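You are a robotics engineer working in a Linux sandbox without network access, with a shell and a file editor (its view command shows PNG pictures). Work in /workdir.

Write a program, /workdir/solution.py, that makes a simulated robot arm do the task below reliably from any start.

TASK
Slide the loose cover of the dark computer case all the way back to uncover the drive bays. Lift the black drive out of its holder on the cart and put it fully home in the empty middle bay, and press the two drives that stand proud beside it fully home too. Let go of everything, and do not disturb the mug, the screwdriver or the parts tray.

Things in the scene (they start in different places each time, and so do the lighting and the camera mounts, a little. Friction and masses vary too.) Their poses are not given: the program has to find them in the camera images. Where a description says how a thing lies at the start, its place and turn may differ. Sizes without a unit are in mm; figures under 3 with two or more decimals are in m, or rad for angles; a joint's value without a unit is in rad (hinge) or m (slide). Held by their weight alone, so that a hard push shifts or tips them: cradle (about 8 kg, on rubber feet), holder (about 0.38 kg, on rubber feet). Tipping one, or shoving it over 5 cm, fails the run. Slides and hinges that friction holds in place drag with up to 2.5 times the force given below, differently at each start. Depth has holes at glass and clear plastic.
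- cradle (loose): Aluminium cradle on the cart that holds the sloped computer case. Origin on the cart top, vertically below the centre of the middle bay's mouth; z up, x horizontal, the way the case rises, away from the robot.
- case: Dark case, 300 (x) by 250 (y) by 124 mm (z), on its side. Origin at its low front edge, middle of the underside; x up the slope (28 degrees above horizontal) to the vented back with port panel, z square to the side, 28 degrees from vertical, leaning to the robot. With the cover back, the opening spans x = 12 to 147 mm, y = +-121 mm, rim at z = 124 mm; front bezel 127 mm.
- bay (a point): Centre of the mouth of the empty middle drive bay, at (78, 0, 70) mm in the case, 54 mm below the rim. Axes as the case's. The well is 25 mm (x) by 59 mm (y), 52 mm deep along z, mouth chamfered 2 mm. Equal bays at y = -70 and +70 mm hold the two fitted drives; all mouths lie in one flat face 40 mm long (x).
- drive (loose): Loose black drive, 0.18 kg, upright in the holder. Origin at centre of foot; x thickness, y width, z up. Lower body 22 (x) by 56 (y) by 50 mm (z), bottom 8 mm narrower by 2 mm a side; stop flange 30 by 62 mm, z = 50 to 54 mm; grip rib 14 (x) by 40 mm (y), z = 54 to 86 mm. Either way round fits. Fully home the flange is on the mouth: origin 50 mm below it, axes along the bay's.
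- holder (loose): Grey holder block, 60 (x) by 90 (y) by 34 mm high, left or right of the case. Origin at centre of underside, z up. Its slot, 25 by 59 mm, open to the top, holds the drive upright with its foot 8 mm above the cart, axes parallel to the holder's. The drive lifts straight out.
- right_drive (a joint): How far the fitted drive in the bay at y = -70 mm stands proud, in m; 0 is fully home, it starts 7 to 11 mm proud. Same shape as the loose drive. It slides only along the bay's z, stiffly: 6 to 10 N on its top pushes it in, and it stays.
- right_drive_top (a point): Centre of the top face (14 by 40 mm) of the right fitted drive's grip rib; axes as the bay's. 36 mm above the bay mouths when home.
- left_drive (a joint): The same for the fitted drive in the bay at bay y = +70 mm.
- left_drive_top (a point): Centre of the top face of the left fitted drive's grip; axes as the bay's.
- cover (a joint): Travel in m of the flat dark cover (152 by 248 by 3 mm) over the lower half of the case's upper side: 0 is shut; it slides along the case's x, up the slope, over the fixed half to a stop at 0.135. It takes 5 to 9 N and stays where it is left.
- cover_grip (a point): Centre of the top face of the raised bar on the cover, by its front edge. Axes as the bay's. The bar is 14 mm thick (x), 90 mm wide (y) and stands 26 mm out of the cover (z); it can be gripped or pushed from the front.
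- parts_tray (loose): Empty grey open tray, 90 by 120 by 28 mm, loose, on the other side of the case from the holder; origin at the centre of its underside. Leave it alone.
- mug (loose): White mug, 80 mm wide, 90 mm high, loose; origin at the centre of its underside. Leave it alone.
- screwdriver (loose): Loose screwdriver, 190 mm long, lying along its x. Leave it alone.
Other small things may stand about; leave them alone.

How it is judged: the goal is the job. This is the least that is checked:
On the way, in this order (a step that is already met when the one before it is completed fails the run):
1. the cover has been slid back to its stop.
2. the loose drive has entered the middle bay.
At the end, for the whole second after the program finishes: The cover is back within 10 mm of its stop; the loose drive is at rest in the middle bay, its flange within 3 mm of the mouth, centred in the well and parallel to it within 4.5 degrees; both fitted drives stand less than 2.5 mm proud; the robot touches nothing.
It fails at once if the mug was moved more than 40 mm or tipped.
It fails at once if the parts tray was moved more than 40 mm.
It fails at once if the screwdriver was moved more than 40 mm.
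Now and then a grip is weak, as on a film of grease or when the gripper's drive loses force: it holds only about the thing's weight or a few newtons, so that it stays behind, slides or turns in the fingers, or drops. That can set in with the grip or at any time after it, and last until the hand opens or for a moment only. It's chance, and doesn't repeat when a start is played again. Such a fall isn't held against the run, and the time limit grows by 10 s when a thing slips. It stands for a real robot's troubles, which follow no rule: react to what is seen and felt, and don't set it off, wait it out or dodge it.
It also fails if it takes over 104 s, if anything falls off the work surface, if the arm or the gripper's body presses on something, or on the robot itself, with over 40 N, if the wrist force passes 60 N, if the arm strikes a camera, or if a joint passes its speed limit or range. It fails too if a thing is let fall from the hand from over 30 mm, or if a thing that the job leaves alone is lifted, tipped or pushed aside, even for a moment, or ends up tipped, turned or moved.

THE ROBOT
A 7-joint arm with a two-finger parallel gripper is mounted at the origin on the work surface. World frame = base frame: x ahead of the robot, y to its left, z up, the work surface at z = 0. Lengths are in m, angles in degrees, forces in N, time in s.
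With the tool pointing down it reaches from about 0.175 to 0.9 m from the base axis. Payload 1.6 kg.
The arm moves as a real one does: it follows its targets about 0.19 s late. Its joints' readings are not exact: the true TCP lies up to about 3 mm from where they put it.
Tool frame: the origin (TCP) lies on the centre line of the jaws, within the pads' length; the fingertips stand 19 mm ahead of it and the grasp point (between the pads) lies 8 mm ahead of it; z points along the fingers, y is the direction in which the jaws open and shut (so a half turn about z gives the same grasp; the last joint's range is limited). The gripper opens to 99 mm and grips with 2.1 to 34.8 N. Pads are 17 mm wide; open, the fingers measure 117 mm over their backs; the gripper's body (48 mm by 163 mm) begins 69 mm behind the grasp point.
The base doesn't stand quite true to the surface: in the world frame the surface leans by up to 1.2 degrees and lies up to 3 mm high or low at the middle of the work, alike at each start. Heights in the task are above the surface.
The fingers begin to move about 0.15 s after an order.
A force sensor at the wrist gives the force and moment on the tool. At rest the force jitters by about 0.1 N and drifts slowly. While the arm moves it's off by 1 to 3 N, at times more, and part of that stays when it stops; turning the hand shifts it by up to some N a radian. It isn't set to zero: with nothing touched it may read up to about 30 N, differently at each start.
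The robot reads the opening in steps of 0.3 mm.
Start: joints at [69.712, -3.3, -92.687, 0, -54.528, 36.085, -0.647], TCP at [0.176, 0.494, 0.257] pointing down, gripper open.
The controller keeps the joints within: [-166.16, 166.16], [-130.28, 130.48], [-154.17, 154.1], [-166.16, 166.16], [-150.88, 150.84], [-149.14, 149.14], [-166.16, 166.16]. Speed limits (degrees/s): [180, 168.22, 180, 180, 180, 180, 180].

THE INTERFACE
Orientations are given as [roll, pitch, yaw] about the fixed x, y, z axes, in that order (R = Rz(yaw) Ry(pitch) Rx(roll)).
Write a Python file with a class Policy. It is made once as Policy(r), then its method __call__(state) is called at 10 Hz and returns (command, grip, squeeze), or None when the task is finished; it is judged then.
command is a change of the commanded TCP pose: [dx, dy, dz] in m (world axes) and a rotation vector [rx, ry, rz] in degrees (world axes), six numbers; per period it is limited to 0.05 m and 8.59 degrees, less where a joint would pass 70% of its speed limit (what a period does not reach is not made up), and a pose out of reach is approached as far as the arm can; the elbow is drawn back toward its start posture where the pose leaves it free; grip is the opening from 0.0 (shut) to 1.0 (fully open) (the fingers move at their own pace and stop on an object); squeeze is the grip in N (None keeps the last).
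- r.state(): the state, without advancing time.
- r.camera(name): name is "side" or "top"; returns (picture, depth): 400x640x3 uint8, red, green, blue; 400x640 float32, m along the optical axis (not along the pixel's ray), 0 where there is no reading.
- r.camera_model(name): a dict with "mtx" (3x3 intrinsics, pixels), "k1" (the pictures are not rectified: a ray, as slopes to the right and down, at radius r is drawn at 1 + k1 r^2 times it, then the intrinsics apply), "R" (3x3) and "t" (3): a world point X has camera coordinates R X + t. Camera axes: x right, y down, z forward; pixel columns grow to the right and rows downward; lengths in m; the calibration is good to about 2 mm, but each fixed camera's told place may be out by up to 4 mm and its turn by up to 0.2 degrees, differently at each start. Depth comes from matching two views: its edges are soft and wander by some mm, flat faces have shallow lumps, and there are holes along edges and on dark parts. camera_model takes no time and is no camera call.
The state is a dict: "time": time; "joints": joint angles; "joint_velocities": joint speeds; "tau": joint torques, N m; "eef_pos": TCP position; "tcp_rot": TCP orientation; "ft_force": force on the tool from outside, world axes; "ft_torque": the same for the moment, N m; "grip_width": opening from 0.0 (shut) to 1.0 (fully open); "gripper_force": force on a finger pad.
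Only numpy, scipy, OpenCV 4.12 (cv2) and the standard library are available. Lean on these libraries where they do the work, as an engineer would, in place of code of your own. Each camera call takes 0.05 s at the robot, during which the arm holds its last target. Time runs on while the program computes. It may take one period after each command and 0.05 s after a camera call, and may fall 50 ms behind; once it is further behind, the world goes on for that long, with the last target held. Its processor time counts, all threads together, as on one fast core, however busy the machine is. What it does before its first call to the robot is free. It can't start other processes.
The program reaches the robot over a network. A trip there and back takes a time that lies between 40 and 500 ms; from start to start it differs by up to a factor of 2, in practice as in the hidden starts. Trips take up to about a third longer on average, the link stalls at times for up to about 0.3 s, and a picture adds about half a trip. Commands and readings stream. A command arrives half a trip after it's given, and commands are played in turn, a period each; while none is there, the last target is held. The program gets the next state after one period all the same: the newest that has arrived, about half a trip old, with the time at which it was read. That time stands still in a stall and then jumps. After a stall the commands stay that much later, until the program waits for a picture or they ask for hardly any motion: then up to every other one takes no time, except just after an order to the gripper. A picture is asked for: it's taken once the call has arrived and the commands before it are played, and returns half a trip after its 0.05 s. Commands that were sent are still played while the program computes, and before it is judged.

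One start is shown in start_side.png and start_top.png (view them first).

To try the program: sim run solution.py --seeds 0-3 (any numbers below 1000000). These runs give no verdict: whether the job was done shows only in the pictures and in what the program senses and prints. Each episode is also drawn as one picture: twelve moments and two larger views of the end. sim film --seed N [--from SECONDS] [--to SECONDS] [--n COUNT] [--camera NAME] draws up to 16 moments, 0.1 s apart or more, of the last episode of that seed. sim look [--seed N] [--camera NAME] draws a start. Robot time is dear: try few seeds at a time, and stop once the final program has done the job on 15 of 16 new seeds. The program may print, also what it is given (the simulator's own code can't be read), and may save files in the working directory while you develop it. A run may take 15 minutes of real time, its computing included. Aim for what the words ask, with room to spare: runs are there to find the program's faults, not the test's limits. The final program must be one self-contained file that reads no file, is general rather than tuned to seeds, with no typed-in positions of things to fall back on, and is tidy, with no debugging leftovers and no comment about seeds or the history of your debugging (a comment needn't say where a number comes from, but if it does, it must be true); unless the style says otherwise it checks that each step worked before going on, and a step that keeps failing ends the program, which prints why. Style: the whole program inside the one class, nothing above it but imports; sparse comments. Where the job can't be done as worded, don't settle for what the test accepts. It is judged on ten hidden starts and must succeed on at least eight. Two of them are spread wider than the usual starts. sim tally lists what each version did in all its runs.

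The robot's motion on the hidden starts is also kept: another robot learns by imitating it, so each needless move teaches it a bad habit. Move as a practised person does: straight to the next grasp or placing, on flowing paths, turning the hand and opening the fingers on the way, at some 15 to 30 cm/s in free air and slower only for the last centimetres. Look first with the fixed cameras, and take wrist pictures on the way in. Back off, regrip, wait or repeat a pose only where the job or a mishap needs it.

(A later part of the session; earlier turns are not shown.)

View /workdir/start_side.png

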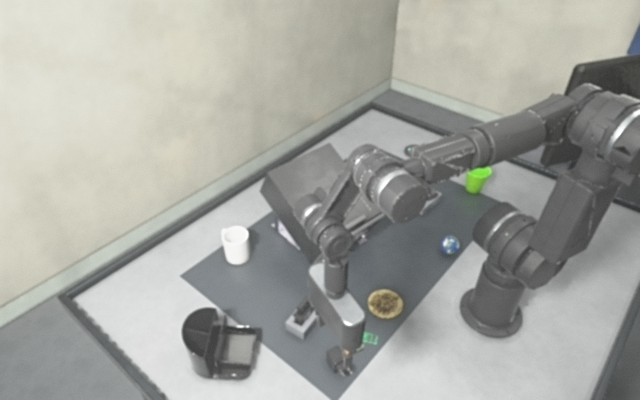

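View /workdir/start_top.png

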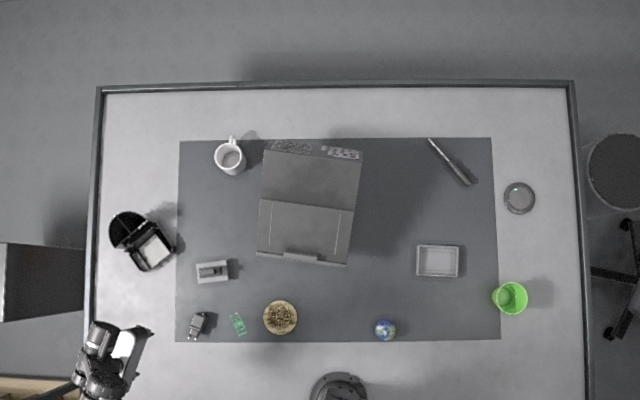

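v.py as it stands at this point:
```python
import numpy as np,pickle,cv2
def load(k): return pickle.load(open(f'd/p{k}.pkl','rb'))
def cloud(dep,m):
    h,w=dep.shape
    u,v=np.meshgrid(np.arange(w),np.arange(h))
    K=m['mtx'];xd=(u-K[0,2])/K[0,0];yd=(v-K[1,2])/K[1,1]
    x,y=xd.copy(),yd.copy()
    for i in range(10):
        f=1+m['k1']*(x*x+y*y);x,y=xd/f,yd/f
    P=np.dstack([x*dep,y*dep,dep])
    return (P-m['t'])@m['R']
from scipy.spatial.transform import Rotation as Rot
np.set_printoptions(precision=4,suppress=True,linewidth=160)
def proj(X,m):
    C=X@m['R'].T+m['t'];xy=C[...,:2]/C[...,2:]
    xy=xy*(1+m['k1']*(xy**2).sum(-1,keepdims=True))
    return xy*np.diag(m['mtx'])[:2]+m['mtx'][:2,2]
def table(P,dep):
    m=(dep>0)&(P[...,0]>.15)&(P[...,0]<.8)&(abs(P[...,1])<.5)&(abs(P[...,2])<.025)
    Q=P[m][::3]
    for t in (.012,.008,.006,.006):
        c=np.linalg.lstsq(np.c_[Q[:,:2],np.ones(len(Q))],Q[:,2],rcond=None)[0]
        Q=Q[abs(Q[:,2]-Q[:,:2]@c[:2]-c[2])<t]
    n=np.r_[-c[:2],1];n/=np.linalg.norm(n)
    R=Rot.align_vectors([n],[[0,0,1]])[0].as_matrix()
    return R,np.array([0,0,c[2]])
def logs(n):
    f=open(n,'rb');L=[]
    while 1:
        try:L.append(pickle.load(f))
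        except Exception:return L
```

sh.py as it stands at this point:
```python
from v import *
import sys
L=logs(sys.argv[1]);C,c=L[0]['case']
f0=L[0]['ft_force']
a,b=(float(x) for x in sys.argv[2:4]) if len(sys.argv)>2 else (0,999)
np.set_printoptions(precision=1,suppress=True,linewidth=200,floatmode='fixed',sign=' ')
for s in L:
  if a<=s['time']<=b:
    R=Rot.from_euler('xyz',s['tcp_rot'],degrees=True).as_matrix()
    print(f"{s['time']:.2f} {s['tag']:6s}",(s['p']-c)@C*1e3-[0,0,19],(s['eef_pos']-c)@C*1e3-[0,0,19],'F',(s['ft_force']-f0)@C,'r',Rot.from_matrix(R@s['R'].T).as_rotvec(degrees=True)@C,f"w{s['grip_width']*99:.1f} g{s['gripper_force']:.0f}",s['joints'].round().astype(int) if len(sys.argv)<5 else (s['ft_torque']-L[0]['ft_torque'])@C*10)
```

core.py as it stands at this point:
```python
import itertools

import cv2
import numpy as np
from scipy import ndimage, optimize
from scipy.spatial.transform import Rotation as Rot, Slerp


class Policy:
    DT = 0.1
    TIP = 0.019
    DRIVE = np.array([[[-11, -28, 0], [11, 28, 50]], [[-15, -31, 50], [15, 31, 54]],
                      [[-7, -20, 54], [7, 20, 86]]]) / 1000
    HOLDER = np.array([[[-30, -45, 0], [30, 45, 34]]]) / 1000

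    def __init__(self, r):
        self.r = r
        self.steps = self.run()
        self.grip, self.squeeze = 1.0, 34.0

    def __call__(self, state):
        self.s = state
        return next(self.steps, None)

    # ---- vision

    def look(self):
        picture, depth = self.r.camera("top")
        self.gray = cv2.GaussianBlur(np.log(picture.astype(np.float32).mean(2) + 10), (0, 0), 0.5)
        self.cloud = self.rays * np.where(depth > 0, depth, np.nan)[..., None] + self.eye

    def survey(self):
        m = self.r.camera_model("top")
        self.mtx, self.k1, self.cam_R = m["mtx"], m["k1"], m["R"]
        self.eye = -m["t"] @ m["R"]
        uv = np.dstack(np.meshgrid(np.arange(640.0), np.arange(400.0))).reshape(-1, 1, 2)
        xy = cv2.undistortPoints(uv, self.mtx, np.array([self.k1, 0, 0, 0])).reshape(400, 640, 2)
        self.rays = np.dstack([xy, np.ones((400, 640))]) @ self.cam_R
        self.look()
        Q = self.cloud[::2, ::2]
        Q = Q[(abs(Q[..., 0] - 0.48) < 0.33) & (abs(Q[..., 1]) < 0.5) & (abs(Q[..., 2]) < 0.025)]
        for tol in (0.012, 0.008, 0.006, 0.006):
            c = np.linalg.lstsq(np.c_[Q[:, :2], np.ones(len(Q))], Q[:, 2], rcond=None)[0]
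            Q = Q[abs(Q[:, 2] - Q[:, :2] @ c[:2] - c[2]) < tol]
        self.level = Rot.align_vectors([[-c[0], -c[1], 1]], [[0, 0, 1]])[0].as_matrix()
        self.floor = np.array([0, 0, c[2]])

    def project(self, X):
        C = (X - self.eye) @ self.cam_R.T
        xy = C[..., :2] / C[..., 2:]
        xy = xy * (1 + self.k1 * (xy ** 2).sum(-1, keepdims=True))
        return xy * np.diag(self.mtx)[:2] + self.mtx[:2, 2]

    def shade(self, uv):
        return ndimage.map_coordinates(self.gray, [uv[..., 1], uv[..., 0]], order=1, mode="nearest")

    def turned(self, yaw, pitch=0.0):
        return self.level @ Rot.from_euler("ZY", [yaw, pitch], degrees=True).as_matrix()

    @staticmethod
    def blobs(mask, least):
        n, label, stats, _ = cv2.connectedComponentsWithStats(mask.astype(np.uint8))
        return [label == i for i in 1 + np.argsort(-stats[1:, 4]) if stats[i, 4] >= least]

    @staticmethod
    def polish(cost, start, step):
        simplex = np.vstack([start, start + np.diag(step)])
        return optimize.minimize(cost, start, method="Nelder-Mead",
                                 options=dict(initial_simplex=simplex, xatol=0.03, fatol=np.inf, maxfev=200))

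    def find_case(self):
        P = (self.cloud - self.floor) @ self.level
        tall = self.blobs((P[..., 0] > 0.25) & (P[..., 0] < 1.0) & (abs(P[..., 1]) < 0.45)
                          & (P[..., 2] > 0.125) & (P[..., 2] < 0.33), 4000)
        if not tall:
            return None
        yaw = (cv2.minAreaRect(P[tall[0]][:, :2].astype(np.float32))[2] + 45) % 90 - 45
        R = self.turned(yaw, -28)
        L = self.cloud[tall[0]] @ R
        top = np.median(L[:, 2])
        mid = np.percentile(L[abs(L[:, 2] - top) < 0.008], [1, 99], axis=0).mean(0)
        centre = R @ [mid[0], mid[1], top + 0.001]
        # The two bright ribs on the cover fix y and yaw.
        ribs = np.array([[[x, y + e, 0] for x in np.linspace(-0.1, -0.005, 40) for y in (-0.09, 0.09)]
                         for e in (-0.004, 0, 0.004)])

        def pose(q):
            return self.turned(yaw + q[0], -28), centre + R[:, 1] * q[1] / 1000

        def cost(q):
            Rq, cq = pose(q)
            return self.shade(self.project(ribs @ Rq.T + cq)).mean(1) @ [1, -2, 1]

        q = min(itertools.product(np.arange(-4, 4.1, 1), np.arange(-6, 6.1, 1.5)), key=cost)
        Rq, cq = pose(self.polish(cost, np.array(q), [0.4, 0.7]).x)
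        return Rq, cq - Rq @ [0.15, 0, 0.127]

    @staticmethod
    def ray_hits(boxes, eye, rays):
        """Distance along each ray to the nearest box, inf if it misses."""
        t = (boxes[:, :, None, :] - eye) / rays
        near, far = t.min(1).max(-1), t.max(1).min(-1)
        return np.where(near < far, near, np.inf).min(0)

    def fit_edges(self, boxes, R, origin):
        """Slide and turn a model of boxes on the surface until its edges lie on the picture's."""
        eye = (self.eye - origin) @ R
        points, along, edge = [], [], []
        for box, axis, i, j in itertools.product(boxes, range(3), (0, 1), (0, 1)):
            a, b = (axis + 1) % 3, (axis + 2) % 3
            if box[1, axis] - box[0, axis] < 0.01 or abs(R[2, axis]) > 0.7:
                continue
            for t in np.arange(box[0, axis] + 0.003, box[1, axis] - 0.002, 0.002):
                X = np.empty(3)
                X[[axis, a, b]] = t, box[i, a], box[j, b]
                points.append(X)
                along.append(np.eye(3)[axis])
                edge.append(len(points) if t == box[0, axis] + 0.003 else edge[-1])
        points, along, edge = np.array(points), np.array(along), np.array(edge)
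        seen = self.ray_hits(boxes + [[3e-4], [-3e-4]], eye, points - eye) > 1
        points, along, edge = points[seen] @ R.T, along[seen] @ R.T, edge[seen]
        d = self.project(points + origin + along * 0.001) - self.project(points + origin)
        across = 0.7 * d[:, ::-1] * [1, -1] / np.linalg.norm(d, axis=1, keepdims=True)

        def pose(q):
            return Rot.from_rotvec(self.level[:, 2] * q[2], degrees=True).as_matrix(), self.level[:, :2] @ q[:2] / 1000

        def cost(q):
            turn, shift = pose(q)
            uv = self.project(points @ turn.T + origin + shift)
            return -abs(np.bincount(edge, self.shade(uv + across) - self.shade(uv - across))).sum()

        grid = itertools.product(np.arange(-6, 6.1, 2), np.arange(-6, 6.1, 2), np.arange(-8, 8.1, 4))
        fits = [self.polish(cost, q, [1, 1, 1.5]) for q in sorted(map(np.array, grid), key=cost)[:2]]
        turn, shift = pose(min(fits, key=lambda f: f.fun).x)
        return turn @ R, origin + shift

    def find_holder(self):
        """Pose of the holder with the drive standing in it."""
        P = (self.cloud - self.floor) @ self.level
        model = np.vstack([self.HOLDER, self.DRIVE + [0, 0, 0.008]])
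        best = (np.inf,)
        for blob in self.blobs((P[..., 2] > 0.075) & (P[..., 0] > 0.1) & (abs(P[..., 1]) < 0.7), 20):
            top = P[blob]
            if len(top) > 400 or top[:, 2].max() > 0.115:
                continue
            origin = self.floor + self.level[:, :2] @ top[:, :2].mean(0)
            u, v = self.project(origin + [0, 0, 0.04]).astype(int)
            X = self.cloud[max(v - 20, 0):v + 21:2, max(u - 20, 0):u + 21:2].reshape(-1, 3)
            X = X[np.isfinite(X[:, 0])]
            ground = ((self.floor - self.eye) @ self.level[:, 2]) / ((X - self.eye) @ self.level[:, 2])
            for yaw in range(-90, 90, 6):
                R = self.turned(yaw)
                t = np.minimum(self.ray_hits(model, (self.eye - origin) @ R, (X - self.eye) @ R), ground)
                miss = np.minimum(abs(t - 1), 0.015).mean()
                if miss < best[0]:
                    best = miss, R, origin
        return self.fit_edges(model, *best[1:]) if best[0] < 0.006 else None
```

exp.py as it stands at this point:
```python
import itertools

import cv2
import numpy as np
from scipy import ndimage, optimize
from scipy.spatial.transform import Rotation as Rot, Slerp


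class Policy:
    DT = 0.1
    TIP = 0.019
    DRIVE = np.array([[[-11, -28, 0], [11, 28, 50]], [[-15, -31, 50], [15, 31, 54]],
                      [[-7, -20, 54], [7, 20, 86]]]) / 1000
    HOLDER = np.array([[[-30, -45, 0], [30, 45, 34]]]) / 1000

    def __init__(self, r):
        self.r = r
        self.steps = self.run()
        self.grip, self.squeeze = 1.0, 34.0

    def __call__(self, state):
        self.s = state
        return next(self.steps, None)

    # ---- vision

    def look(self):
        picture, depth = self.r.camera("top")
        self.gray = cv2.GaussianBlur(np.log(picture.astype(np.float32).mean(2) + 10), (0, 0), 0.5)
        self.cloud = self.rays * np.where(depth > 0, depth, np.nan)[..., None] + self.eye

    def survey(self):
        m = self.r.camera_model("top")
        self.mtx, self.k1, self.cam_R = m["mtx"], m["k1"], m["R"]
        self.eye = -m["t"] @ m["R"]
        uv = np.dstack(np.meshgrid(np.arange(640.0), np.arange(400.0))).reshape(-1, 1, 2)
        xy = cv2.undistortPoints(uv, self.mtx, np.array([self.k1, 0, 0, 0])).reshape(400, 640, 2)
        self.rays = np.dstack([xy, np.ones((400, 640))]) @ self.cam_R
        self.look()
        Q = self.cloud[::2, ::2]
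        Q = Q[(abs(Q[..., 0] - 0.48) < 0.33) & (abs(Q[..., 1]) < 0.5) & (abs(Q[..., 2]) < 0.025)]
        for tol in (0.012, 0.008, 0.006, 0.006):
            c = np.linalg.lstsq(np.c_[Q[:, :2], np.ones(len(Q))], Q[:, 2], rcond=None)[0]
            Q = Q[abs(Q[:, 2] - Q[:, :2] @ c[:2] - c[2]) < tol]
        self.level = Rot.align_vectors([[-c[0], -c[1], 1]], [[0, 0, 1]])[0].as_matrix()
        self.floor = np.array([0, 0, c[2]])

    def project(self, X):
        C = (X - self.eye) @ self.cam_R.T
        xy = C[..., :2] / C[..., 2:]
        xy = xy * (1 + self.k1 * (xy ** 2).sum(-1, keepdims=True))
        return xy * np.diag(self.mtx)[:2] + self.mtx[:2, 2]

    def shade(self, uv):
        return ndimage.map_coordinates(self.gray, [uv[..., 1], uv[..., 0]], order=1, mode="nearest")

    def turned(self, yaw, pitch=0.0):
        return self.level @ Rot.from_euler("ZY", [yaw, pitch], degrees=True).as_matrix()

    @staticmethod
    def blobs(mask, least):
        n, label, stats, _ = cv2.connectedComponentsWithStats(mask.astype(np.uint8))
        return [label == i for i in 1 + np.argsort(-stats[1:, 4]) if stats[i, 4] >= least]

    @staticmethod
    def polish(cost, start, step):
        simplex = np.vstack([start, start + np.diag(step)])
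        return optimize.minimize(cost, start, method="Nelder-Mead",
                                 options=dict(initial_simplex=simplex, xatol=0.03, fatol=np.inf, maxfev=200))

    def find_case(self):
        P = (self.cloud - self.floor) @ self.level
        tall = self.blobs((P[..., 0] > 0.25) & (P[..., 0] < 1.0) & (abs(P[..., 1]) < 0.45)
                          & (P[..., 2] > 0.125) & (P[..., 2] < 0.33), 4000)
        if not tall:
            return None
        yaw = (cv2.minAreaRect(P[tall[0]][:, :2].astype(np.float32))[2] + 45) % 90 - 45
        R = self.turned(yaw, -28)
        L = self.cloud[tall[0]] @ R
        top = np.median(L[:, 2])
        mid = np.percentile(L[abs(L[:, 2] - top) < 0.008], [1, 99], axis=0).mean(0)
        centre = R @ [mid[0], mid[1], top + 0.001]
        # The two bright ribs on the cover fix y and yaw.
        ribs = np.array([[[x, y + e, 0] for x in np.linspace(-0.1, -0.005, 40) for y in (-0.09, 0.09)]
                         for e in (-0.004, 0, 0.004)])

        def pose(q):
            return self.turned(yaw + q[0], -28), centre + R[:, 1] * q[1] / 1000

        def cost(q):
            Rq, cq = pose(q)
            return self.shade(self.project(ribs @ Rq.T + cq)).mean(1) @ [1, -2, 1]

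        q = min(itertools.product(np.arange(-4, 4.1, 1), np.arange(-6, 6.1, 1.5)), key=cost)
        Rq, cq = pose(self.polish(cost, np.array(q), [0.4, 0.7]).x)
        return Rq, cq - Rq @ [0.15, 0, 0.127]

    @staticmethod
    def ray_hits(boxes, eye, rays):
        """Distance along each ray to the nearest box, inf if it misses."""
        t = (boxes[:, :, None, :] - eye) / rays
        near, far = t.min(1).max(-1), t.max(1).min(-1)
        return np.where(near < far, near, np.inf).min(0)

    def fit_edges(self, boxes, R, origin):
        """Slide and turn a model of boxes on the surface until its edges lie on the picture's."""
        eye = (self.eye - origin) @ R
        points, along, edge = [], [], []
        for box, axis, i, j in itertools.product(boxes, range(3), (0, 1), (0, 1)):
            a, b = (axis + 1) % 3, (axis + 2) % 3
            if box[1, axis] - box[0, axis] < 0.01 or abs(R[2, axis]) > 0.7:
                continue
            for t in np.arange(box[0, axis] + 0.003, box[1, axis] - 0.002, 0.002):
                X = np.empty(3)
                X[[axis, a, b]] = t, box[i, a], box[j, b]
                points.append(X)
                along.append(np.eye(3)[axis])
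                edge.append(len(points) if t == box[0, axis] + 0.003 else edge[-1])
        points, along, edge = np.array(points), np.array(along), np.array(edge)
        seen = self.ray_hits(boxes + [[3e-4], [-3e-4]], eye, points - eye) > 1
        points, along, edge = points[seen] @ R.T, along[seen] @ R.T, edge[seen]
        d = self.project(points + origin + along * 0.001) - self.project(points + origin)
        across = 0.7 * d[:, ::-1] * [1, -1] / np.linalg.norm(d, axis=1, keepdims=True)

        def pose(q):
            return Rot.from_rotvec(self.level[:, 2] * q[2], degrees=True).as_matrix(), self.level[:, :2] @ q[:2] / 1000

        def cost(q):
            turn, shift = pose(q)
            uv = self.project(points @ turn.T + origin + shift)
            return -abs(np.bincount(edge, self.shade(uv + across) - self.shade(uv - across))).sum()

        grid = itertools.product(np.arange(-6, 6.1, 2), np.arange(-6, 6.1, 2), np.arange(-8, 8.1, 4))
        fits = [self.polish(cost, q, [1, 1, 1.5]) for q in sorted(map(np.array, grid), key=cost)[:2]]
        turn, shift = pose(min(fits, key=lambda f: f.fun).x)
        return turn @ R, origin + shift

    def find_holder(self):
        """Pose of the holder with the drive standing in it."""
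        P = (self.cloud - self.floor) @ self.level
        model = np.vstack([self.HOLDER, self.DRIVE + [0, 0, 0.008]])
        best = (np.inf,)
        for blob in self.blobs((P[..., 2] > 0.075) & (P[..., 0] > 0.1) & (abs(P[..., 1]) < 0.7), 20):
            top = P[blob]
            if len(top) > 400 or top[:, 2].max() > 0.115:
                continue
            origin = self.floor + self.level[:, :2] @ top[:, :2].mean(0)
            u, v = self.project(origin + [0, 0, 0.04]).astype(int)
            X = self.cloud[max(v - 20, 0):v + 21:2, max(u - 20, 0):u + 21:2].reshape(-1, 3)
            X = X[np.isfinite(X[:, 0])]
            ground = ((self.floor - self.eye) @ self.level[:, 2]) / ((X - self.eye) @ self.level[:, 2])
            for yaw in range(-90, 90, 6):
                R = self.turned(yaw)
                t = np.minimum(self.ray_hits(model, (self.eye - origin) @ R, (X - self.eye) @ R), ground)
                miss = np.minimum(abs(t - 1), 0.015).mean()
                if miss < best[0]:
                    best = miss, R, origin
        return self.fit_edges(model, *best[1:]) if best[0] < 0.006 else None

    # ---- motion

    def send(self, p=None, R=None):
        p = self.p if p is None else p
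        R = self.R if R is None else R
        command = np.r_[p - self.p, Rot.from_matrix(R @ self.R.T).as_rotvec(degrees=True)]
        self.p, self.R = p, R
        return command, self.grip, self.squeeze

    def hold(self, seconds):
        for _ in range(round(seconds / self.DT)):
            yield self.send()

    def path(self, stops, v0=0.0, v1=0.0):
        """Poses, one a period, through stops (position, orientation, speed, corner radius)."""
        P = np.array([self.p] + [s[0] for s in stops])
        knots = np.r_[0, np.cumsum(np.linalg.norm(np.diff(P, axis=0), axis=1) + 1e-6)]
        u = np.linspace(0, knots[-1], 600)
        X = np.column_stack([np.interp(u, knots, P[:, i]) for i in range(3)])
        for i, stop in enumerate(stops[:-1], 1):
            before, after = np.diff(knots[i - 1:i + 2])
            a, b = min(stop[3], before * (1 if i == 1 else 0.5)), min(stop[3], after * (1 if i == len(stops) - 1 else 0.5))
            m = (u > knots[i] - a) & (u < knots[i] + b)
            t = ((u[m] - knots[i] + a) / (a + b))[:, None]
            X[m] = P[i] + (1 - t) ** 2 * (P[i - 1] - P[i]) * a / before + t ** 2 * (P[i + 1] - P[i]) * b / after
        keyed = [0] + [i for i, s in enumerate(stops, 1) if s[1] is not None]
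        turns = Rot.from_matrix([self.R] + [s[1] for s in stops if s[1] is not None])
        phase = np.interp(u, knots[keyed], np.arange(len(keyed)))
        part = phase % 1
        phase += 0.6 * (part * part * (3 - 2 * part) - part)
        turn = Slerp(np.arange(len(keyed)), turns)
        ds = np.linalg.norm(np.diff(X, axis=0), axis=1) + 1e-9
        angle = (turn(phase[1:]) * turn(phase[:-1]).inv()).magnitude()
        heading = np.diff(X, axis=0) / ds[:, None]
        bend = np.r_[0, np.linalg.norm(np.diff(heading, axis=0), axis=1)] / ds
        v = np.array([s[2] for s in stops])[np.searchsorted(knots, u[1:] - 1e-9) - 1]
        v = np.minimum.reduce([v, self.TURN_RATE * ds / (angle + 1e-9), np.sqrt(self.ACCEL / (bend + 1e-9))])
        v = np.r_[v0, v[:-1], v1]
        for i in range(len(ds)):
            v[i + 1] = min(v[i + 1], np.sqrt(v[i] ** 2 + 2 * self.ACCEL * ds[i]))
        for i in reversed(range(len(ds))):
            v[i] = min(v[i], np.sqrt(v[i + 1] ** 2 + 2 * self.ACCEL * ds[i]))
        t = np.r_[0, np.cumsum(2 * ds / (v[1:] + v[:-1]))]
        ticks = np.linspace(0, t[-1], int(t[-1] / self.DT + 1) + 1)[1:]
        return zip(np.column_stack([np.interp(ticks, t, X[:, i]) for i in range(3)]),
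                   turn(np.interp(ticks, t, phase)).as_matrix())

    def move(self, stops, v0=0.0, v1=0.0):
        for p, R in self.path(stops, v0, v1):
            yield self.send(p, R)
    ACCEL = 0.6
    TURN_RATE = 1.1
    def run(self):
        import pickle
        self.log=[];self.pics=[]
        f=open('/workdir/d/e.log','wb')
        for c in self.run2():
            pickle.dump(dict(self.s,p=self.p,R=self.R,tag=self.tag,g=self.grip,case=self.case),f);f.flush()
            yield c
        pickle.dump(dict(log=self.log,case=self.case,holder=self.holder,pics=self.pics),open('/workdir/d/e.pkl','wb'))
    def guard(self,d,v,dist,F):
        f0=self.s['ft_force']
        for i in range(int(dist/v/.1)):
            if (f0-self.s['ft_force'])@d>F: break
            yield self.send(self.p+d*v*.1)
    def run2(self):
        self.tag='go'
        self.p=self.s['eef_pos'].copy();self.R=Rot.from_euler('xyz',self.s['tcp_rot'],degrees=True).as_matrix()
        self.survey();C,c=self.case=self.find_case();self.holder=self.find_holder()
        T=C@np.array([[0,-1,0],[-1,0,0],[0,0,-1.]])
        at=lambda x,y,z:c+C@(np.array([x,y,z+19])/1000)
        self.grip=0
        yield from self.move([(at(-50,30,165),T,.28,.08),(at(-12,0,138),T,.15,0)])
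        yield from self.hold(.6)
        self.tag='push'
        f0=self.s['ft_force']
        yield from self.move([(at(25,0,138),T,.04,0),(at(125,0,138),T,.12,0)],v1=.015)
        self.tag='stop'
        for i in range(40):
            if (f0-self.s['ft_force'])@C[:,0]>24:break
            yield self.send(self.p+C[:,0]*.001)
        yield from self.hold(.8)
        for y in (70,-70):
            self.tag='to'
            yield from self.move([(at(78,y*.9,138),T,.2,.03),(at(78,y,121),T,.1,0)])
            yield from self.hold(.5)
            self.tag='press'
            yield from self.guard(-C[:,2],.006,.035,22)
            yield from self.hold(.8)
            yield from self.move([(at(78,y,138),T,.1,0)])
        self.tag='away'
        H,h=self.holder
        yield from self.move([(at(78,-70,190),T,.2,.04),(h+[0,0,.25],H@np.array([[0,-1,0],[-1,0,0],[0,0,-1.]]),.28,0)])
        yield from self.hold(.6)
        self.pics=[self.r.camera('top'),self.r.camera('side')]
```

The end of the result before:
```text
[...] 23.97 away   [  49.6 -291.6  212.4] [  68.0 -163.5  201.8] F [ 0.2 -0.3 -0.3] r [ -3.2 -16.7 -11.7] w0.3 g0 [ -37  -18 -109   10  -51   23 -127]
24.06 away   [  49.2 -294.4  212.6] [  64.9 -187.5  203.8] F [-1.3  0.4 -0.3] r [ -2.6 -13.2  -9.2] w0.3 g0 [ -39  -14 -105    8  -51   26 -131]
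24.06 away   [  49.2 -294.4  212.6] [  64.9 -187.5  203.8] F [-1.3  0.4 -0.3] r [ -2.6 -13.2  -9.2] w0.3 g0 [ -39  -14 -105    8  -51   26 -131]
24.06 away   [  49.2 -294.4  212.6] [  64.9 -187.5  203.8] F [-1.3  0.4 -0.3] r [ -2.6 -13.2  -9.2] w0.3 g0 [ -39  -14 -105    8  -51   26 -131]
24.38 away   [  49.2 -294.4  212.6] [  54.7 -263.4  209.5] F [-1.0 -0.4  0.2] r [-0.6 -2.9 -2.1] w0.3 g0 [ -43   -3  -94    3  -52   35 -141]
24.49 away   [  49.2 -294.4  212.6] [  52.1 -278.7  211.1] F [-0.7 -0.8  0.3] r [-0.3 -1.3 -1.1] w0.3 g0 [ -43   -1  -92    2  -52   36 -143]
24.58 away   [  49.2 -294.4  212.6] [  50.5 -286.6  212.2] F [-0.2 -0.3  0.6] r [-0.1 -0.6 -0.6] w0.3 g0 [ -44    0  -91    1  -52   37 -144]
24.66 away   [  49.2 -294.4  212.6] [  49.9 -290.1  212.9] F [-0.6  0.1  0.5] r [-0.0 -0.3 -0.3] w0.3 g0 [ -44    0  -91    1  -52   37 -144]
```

```bash
cd /workdir; cat > task.txt <<'E'

    # ---- feeling

    def sense(self):
        R = Rot.from_euler("xyz", self.s["tcp_rot"], degrees=True).as_matrix()
        return self.s["eef_pos"] + R[:, 2] * self.TIP

    def local(self, tip):
        """World point in the case's frame, in mm."""
        return (tip - self.case) @ self.C * 1000

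    def at(self, x, y, z):
        return self.case + self.C @ [x, y, z] / 1000

    def tare(self, clear):
        self.zero = np.median([f for _, tip, f in self.past if clear(self.local(tip))][-5:], axis=0)

    def force(self):
        return (self.s["ft_force"] - self.zero) @ self.C

    def speed(self, axis):
        """Measured speed along a case axis, mm/s."""
        now, tip, _ = self.past[-1]
        then, old, _ = next(e for e in reversed(self.past) if e[0] < now - 0.15)
        return abs((tip - old) @ self.C[:, axis]) * 1000 / (now - then)

    def width(self):
        return self.s["grip_width"] * 99

    def descend(self, speed, lead, give=0.0):
        ahead = (self.tip - self.p) @ self.C[:, 2] * 1000
        side = self.force()[:2]
        side = give * (side - np.clip(side, -1.5, 1.5))
        return self.send(self.p + self.C @ [*np.clip(side, -0.6, 0.6), -np.clip(lead - ahead, 0, speed * self.DT)] / 1000)

    # ---- the job

    def slide_cover(self):
        self.grip = 0.0
        side = np.sign(self.local(self.p)[1])
        half = Rot.from_rotvec([0, 0, -1.4 if self.flip < 0 else 0]).as_matrix() @ self.R
        front = self.at(-55, 25 * side, 155)
        stops = [((self.p + front) / 2, half, 0.28, 0.0)] if self.flip < 0 else []
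        yield from self.move(stops + [(front, self.T, 0.28, 0.09), (self.at(-5, 0, 139), None, 0.2, 0.01),
                                      (self.at(25, 0, 139), None, 0.06, 0.0)], v1=0.06)
        self.tag='push'
        v = 60.0
        for _ in range(90):
            self.tare(lambda q: q[0] < -5)
            f, x = self.force(), self.local(self.tip)[0]
            if x > self.BAR_STOP - 14 and self.speed(0) < 3 and f[0] < -6:
                break
            aim = self.local(self.p)[0]
            left = self.BAR_STOP - 3 + min(-f[0], 23) / 1.4 - aim
            v = min(v + 50, 130, max(15, 4 * left))
            if f[0] < -36 or (left < 0 and aim - x > 30 and self.speed(0) < 25):
                v = 0
            yield self.send(self.p + self.C @ [v * self.DT, 0, np.clip(0.015 * f[2], -0.3, 0.3)] / 1000)
        else:
            raise RuntimeError("the cover did not reach its stop")
        print('stop',x,f,self.local(self.tip))
        self.shift(0, x - self.BAR_STOP)

    def shift(self, axis, mm):
        self.case = self.case + self.C[:, axis] * mm / 1000
        self.offset = self.offset + self.C[:, axis] * mm / 1000

    def press(self, stops, y, margin):
        yield from self.move(stops + [(self.at(78, y, 122), None, 0.15, 0.0),
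                                      (self.at(78, y, 106 + margin), None, 0.04, 0.0)], v1=0.01)
        self.tag='press'
        lead = 3.6
        for _ in range(80):
            self.tare(lambda q: q[2] > 126 and q[0] < 120)
            z, still = self.local(self.tip)[2], self.speed(2) < 2.5
            if still and self.force()[2] > 27:
                print('press',z,self.force())
                return z
            if z < 94:
                break
            lead += 0.1 * (still and lead < 5)
            yield self.descend(10, lead)
        raise RuntimeError("a drive could not be pressed home")

    def run(self):
        self.tag='go'
        self.p = self.tip
        self.R = Rot.from_euler("xyz", self.s["tcp_rot"], degrees=True).as_matrix()
        self.survey()
        self.C, self.case = self.find_case()
        H, h = self.find_holder()
        self.offset = np.zeros(3)
        wrist = np.degrees(np.arctan2(h[1], h[0]) - np.arctan2(H[1, 0], H[0, 0])) - 90
        self.flip = 1 if wrist > -150 else -1
        self.hand = np.array([[0, -self.flip, 0], [-self.flip, 0, 0], [0, 0, -1.0]])
        self.T = self.C @ self.hand
        yield from self.slide_cover()
        y = 70 * np.sign(self.local(h)[1])
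        self.tag='to'
        z = yield from self.press([(self.at(125, 0, 140), None, 0.2, 0.012), (self.at(78, -y, 140), None, 0.2, 0.018)], -y, 4)
        self.shift(2, z - 106)
        self.tag='to'
        z2 = yield from self.press([(self.at(78, -y, 134), None, 0.15, 0.015), (self.at(78, y, 136), None, 0.25, 0.015)], y, 0)
        self.tag='fetch'
        h = h + self.offset
        up = H[:, 2]
        self.squeeze = self.SQUEEZE
        for p, R in self.path([(self.at(78, y, 165), self.T, 0.2, 0.04), (h + up * 0.21, H @ self.hand, 0.28, 0.09),
                               (h + up * 0.105, None, 0.2, 0.0), (h + up * 0.072, None, 0.07, 0.0)]):
            if self.local(p)[2] > 140:
                self.grip = 0.45
            yield self.send(p, R)
        self.tag='grip'
        yield from self.hold(0.1)
        self.grip = 0.0
        for _ in range(20):
            yield self.send()
            if self.width() < 17 and self.s["gripper_force"] > 5:
                break
        print('grip',self.width(),self.s['gripper_force'])
        self.tag='carry'
        yield from self.move([(h + up * 0.105, self.R, 0.1, 0.0), (h + up * 0.135, self.R, 0.25, 0.0), (h + up * 0.26, None, 0.28, 0.11),
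                              (self.at(78, 0, 220), self.T, 0.28, 0.05), (self.at(78, 0, 155), None, 0.15, 0.0),
                              (self.at(78, 0, 136), None, 0.05, 0.0)], v1=0.02)
        self.tag='enter'
        for _ in range(80):
            self.tare(lambda q: q[2] > 138)
            z = self.local(self.tip)[2]
            if z < 123 or self.force()[2] > 15:
                break
            yield self.descend(15, 6, 0.08)
        print('enter',self.local(self.tip),self.force())
        self.tag='seat'
        for _ in range(80):
            if self.force()[2] > 10:
                break
            left = self.local(self.p)[2] - 85
            yield self.descend(np.clip(4 * left, 8, 60), 40 if left > 0 else 3, 0.08)
        print('seat',self.local(self.tip),self.force(),self.width(),'z2',z2)
        self.tag='open'
        q = self.local(self.tip)
        self.grip = 0.36
        yield self.send(self.tip)
        for _ in range(20):
            if self.width() > 22:
                break
            yield self.send()
        yield from self.move([(self.at(q[0], q[1], 190), None, 0.2, 0.06), (self.at(0, 0, 260), None, 0.25, 0.0)])
        yield from self.hold(0.4)
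E
python3 - <<'E'
s=open('core.py').read()
s=s.replace("    TIP = 0.019\n","    TIP = 0.019\n    ACCEL = 0.7\n    TURN_RATE = 1.2\n    SQUEEZE = 18.0\n    BAR_STOP = 141.0\n")
s=s.replace("        self.s = state\n","        self.s = state\n        self.tip = self.sense()\n        self.past.append((state['time'], self.tip, state['ft_force']))\n").replace("self.grip, self.squeeze = 1.0, 34.0","self.grip, self.squeeze = 1.0, 34.0\n        self.past = []")
open('core.py','w').write(s)
s=open('mot.txt').read()
s=s.replace("np.r_[p - self.p,","np.r_[p - self.p - self.TIP * (R - self.R)[:, 2],")
open('mot.txt','w').write(s)
E
cat > wrap.txt <<'E'

import pickle as _pk, os as _os
_Base=Policy
class Policy(_Base):
    def __init__(s,r):
        _Base.__init__(s,r)
        s._k=len([f for f in _os.listdir('/workdir/d') if f.startswith('L')])
        s._f=open('/workdir/d/L%d'%s._k,'wb');print('log',s._k)
    def look(s):
        _Base.look(s)
        s._n=getattr(s,'_n',0)+1
        _pk.dump({k:getattr(s,k) for k in('gray','cloud','mtx','k1','cam_R','eye','level','floor','C','case','offset','holder') if hasattr(s,k)},open('/workdir/d/I%d_%d'%(s._k,s._n),'wb'))
    def __call__(s,st):
        c=_Base.__call__(s,st)
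        g=s.steps;n=[]
        while g is not None and hasattr(g,'gi_code'):
            n.append(g.gi_code.co_name);g=g.gi_yieldfrom
        if hasattr(s,'case'):
            _pk.dump(dict(st,p=s.p,R=s.R,tip=s.tip,tag=getattr(s,'tag','/'.join(x[:6] for x in n[-2:])),g=s.grip,case=(s.C,s.case)),s._f);s._f.flush()
        return c
E
cat > sh.py <<'E'
from v import *
import sys
L=logs('d/L'+sys.argv[1]);C,c=L[-1]['case'];f0=L[0]['ft_force']
a,b=(float(x) for x in sys.argv[2:4]) if len(sys.argv)>2 else (0,999)
k=int(sys.argv[4]) if len(sys.argv)>4 else 1
F=lambda v,n=1:' '.join(f'{x:.{n}f}' for x in v)
for s in L[::k]:
  if a<=s['time']<=b:
    R=Rot.from_euler('xyz',s['tcp_rot'],degrees=True).as_matrix()
    print(f"{s['time']:.1f} {s['tag']} c",F((s['p']-c)@C*1e3),'| m',F((s['tip']-c)@C*1e3),'| F',F((s['ft_force']-f0)@C),'| T',F((s['ft_torque']-L[0]['ft_torque'])@C,2),f"w{s['grip_width']*99:.1f} g{s['gripper_force']:.0f} j{s['joints'][6]:.0f}")
E
cat core.py mot.txt task.txt wrap.txt > exp.py; sim run exp.py --seeds 0;python3 sh.py 0 2.8 99
```

```text
seed 0: stopped at 6.02 s: the program stopped with an error, or used up its computing time (6.02 s, 0.24 s of it while the program computed)
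  peaks (forces smoothed over 0.04 s; joint_speed as a share of its limit): {'wrist_N': 20.49, 'joint_speed': 0.41}
  printed:
    Traceback (most recent call last):
      File "/workdir/exp.py", line 379, in __call__
        c=_Base.__call__(s,st)
      File "/workdir/exp.py", line 30, in __call__
        return next(self.steps, None)
      File "/workdir/exp.py", line 316, in run
        z = yield from self.press([(self.at(125, 0, 140), None, 0.2, 0.012), (self.at(78, -y, 140), None, 0.2, 0.018)], -y, 4)
            ^^^^^^^^^^^^^^^^^^^^^^^^^^^^^^^^^^^^^^^^^^^^^^^^^^^^^^^^^^^^^^^^^^^^^^^^^^^^^^^^^^^^^^^^^^^^^^^^^^^^^^^^^^^^^^^^^^
      File "/workdir/exp.py", line 285, in press
        yield from self.move(stops + [(self.at(78, y, 122), None, 0.15, 0.0),
      File "/workdir/exp.py", line 215, in move
        for p, R in self.path(stops, v0, v1):
                    ~~~~~~~~~^^^^^^^^^^^^^^^
      File "/workdir/exp.py", line 197, in path
        turn = Slerp(np.arange(len(keyed)), turns)
      File "scipy/spatial/transform/_rotation.pyx", line 3764, in scipy.spatial.transform._rotation.Slerp.__init__
    ValueError: `rotations` must be a sequence of at least 2 rotations.
    log 0
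    stop 141.06419524560994 [-16.69111564   0.04113391   8.37496898] [141.06419525   0.74545906 139.77603533]
seed 0 drawn, picture: /workdir/pics/film_15_0.png
1 run
2.9 go c -38.3 18.2 150.3 | m -94.2 112.4 196.5 | F -0.2 -0.3 0.2 | T -0.01 0.43 0.11 w0.3 g0 j-59
3.0 go c -24.9 10.0 145.4 | m -83.4 90.4 186.0 | F -0.4 0.1 0.5 | T -0.02 0.42 0.11 w0.3 g0 j-66
3.1 go c -12.0 3.5 141.3 | m -71.8 68.7 175.5 | F 0.5 0.2 0.7 | T 0.00 0.41 0.11 w0.3 g0 j-74
3.1 go c -4.0 0.9 139.6 | m -61.4 49.5 165.8 | F -0.3 -0.0 -0.5 | T -0.03 0.45 0.11 w0.3 g0 j-80
3.2 go c 1.7 0.1 139.1 | m -49.2 31.7 157.0 | F -0.1 -0.5 0.0 | T -0.06 0.47 0.13 w0.3 g0 j-86
3.4 go c 7.5 -0.0 139.0 | m -36.0 18.6 150.5 | F -0.3 -1.1 0.0 | T -0.05 0.46 0.12 w0.3 g0 j-90
3.5 go c 13.4 0.0 139.0 | m -23.2 9.6 145.5 | F 0.0 -0.2 0.6 | T -0.04 0.43 0.12 w0.3 g0 j-92
3.6 go c 19.2 -0.0 139.0 | m -12.5 3.7 141.6 | F 0.1 -0.7 -0.6 | T -0.04 0.45 0.12 w0.3 g0 j-94
3.7 go c 25.0 0.0 139.0 | m -4.6 1.4 140.1 | F -0.6 -0.3 -0.3 | T -0.03 0.46 0.13 w0.3 g0 j-95
3.8 push c 36.0 -0.0 139.0 | m 3.0 0.9 140.0 | F 0.0 -0.0 0.1 | T -0.02 0.47 0.12 w0.3 g0 j-95
3.9 push c 49.0 -0.0 139.0 | m 9.3 0.8 140.1 | F 0.0 -0.1 0.0 | T -0.02 0.46 0.11 w0.3 g0 j-95
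4.0 push c 62.0 -0.0 139.2 | m 10.7 0.8 139.7 | F -10.9 -0.7 13.1 | T -0.17 2.24 0.11 w0.3 g6 j-95
4.0 push c 75.0 -0.0 139.4 | m 13.7 0.8 139.5 | F -11.3 -0.5 13.4 | T -0.13 2.33 0.13 w0.3 g6 j-95
4.2 push c 88.0 -0.0 139.6 | m 22.8 0.8 139.5 | F -11.3 -0.7 9.9 | T -0.11 2.37 0.13 w0.3 g6 j-95
4.3 push c 101.0 -0.0 139.7 | m 34.7 0.8 139.6 | F -10.9 -0.8 10.7 | T -0.10 2.38 0.12 w0.3 g6 j-95
4.4 push c 114.0 0.0 139.9 | m 47.0 0.8 139.6 | F -11.7 -0.4 10.2 | T -0.08 2.37 0.13 w0.3 g6 j-94
4.5 push c 126.8 -0.0 140.0 | m 58.6 0.8 139.6 | F -11.3 0.0 9.5 | T -0.09 2.35 0.13 w0.3 g6 j-94
4.6 push c 134.5 -0.0 140.1 | m 72.5 0.8 139.6 | F -11.3 0.4 8.6 | T -0.07 2.38 0.12 w0.3 g6 j-94
4.7 push c 139.0 -0.0 140.3 | m 85.3 0.7 139.7 | F -11.1 -0.6 8.0 | T -0.07 2.37 0.13 w0.3 g6 j-94
4.8 push c 141.8 -0.0 140.4 | m 98.1 0.7 139.7 | F -11.3 -0.7 7.5 | T -0.07 2.37 0.11 w0.3 g6 j-94
4.8 push c 143.4 -0.0 140.5 | m 108.6 0.7 139.7 | F -11.0 -0.3 7.8 | T -0.06 2.34 0.12 w0.3 g6 j-94
5.0 push c 144.9 -0.0 140.6 | m 120.8 0.7 139.7 | F -10.6 -0.1 8.5 | T -0.03 2.29 0.12 w0.3 g6 j-94
5.0 push c 146.4 -0.0 140.7 | m 127.1 0.7 139.7 | F -10.5 -0.2 7.6 | T -0.04 2.25 0.12 w0.3 g6 j-94
5.2 push c 147.9 -0.0 140.8 | m 131.7 0.7 139.7 | F -11.1 -0.5 6.2 | T -0.04 2.25 0.11 w0.3 g5 j-94
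5.3 push c 149.4 -0.0 140.9 | m 134.2 0.7 139.8 | F -10.4 -0.5 5.0 | T -0.08 2.24 0.12 w0.3 g5 j-94
5.4 push c 150.9 -0.0 141.0 | m 135.9 0.7 139.8 | F -10.6 -0.1 3.9 | T -0.06 2.26 0.12 w0.3 g5 j-94
5.5 push c 152.4 -0.0 141.0 | m 137.2 0.7 139.8 | F -10.6 -0.3 3.1 | T -0.09 2.27 0.12 w0.3 g5 j-94
5.6 push c 153.9 -0.0 141.0 | m 138.8 0.7 139.8 | F -10.5 -0.2 2.4 | T -0.07 2.27 0.13 w0.3 g5 j-94
5.7 push c 155.4 -0.0 141.1 | m 140.2 0.7 139.8 | F -10.5 -0.2 1.9 | T -0.08 2.27 0.12 w0.3 g5 j-94
5.7 push c 156.9 -0.0 141.1 | m 141.0 0.7 139.8 | F -11.6 -0.4 2.8 | T -0.09 2.50 0.12 w0.3 g6 j-94
5.9 push c 158.4 -0.0 141.2 | m 141.0 0.7 139.8 | F -14.8 -0.4 6.2 | T -0.09 3.02 0.12 w0.3 g8 j-94
```

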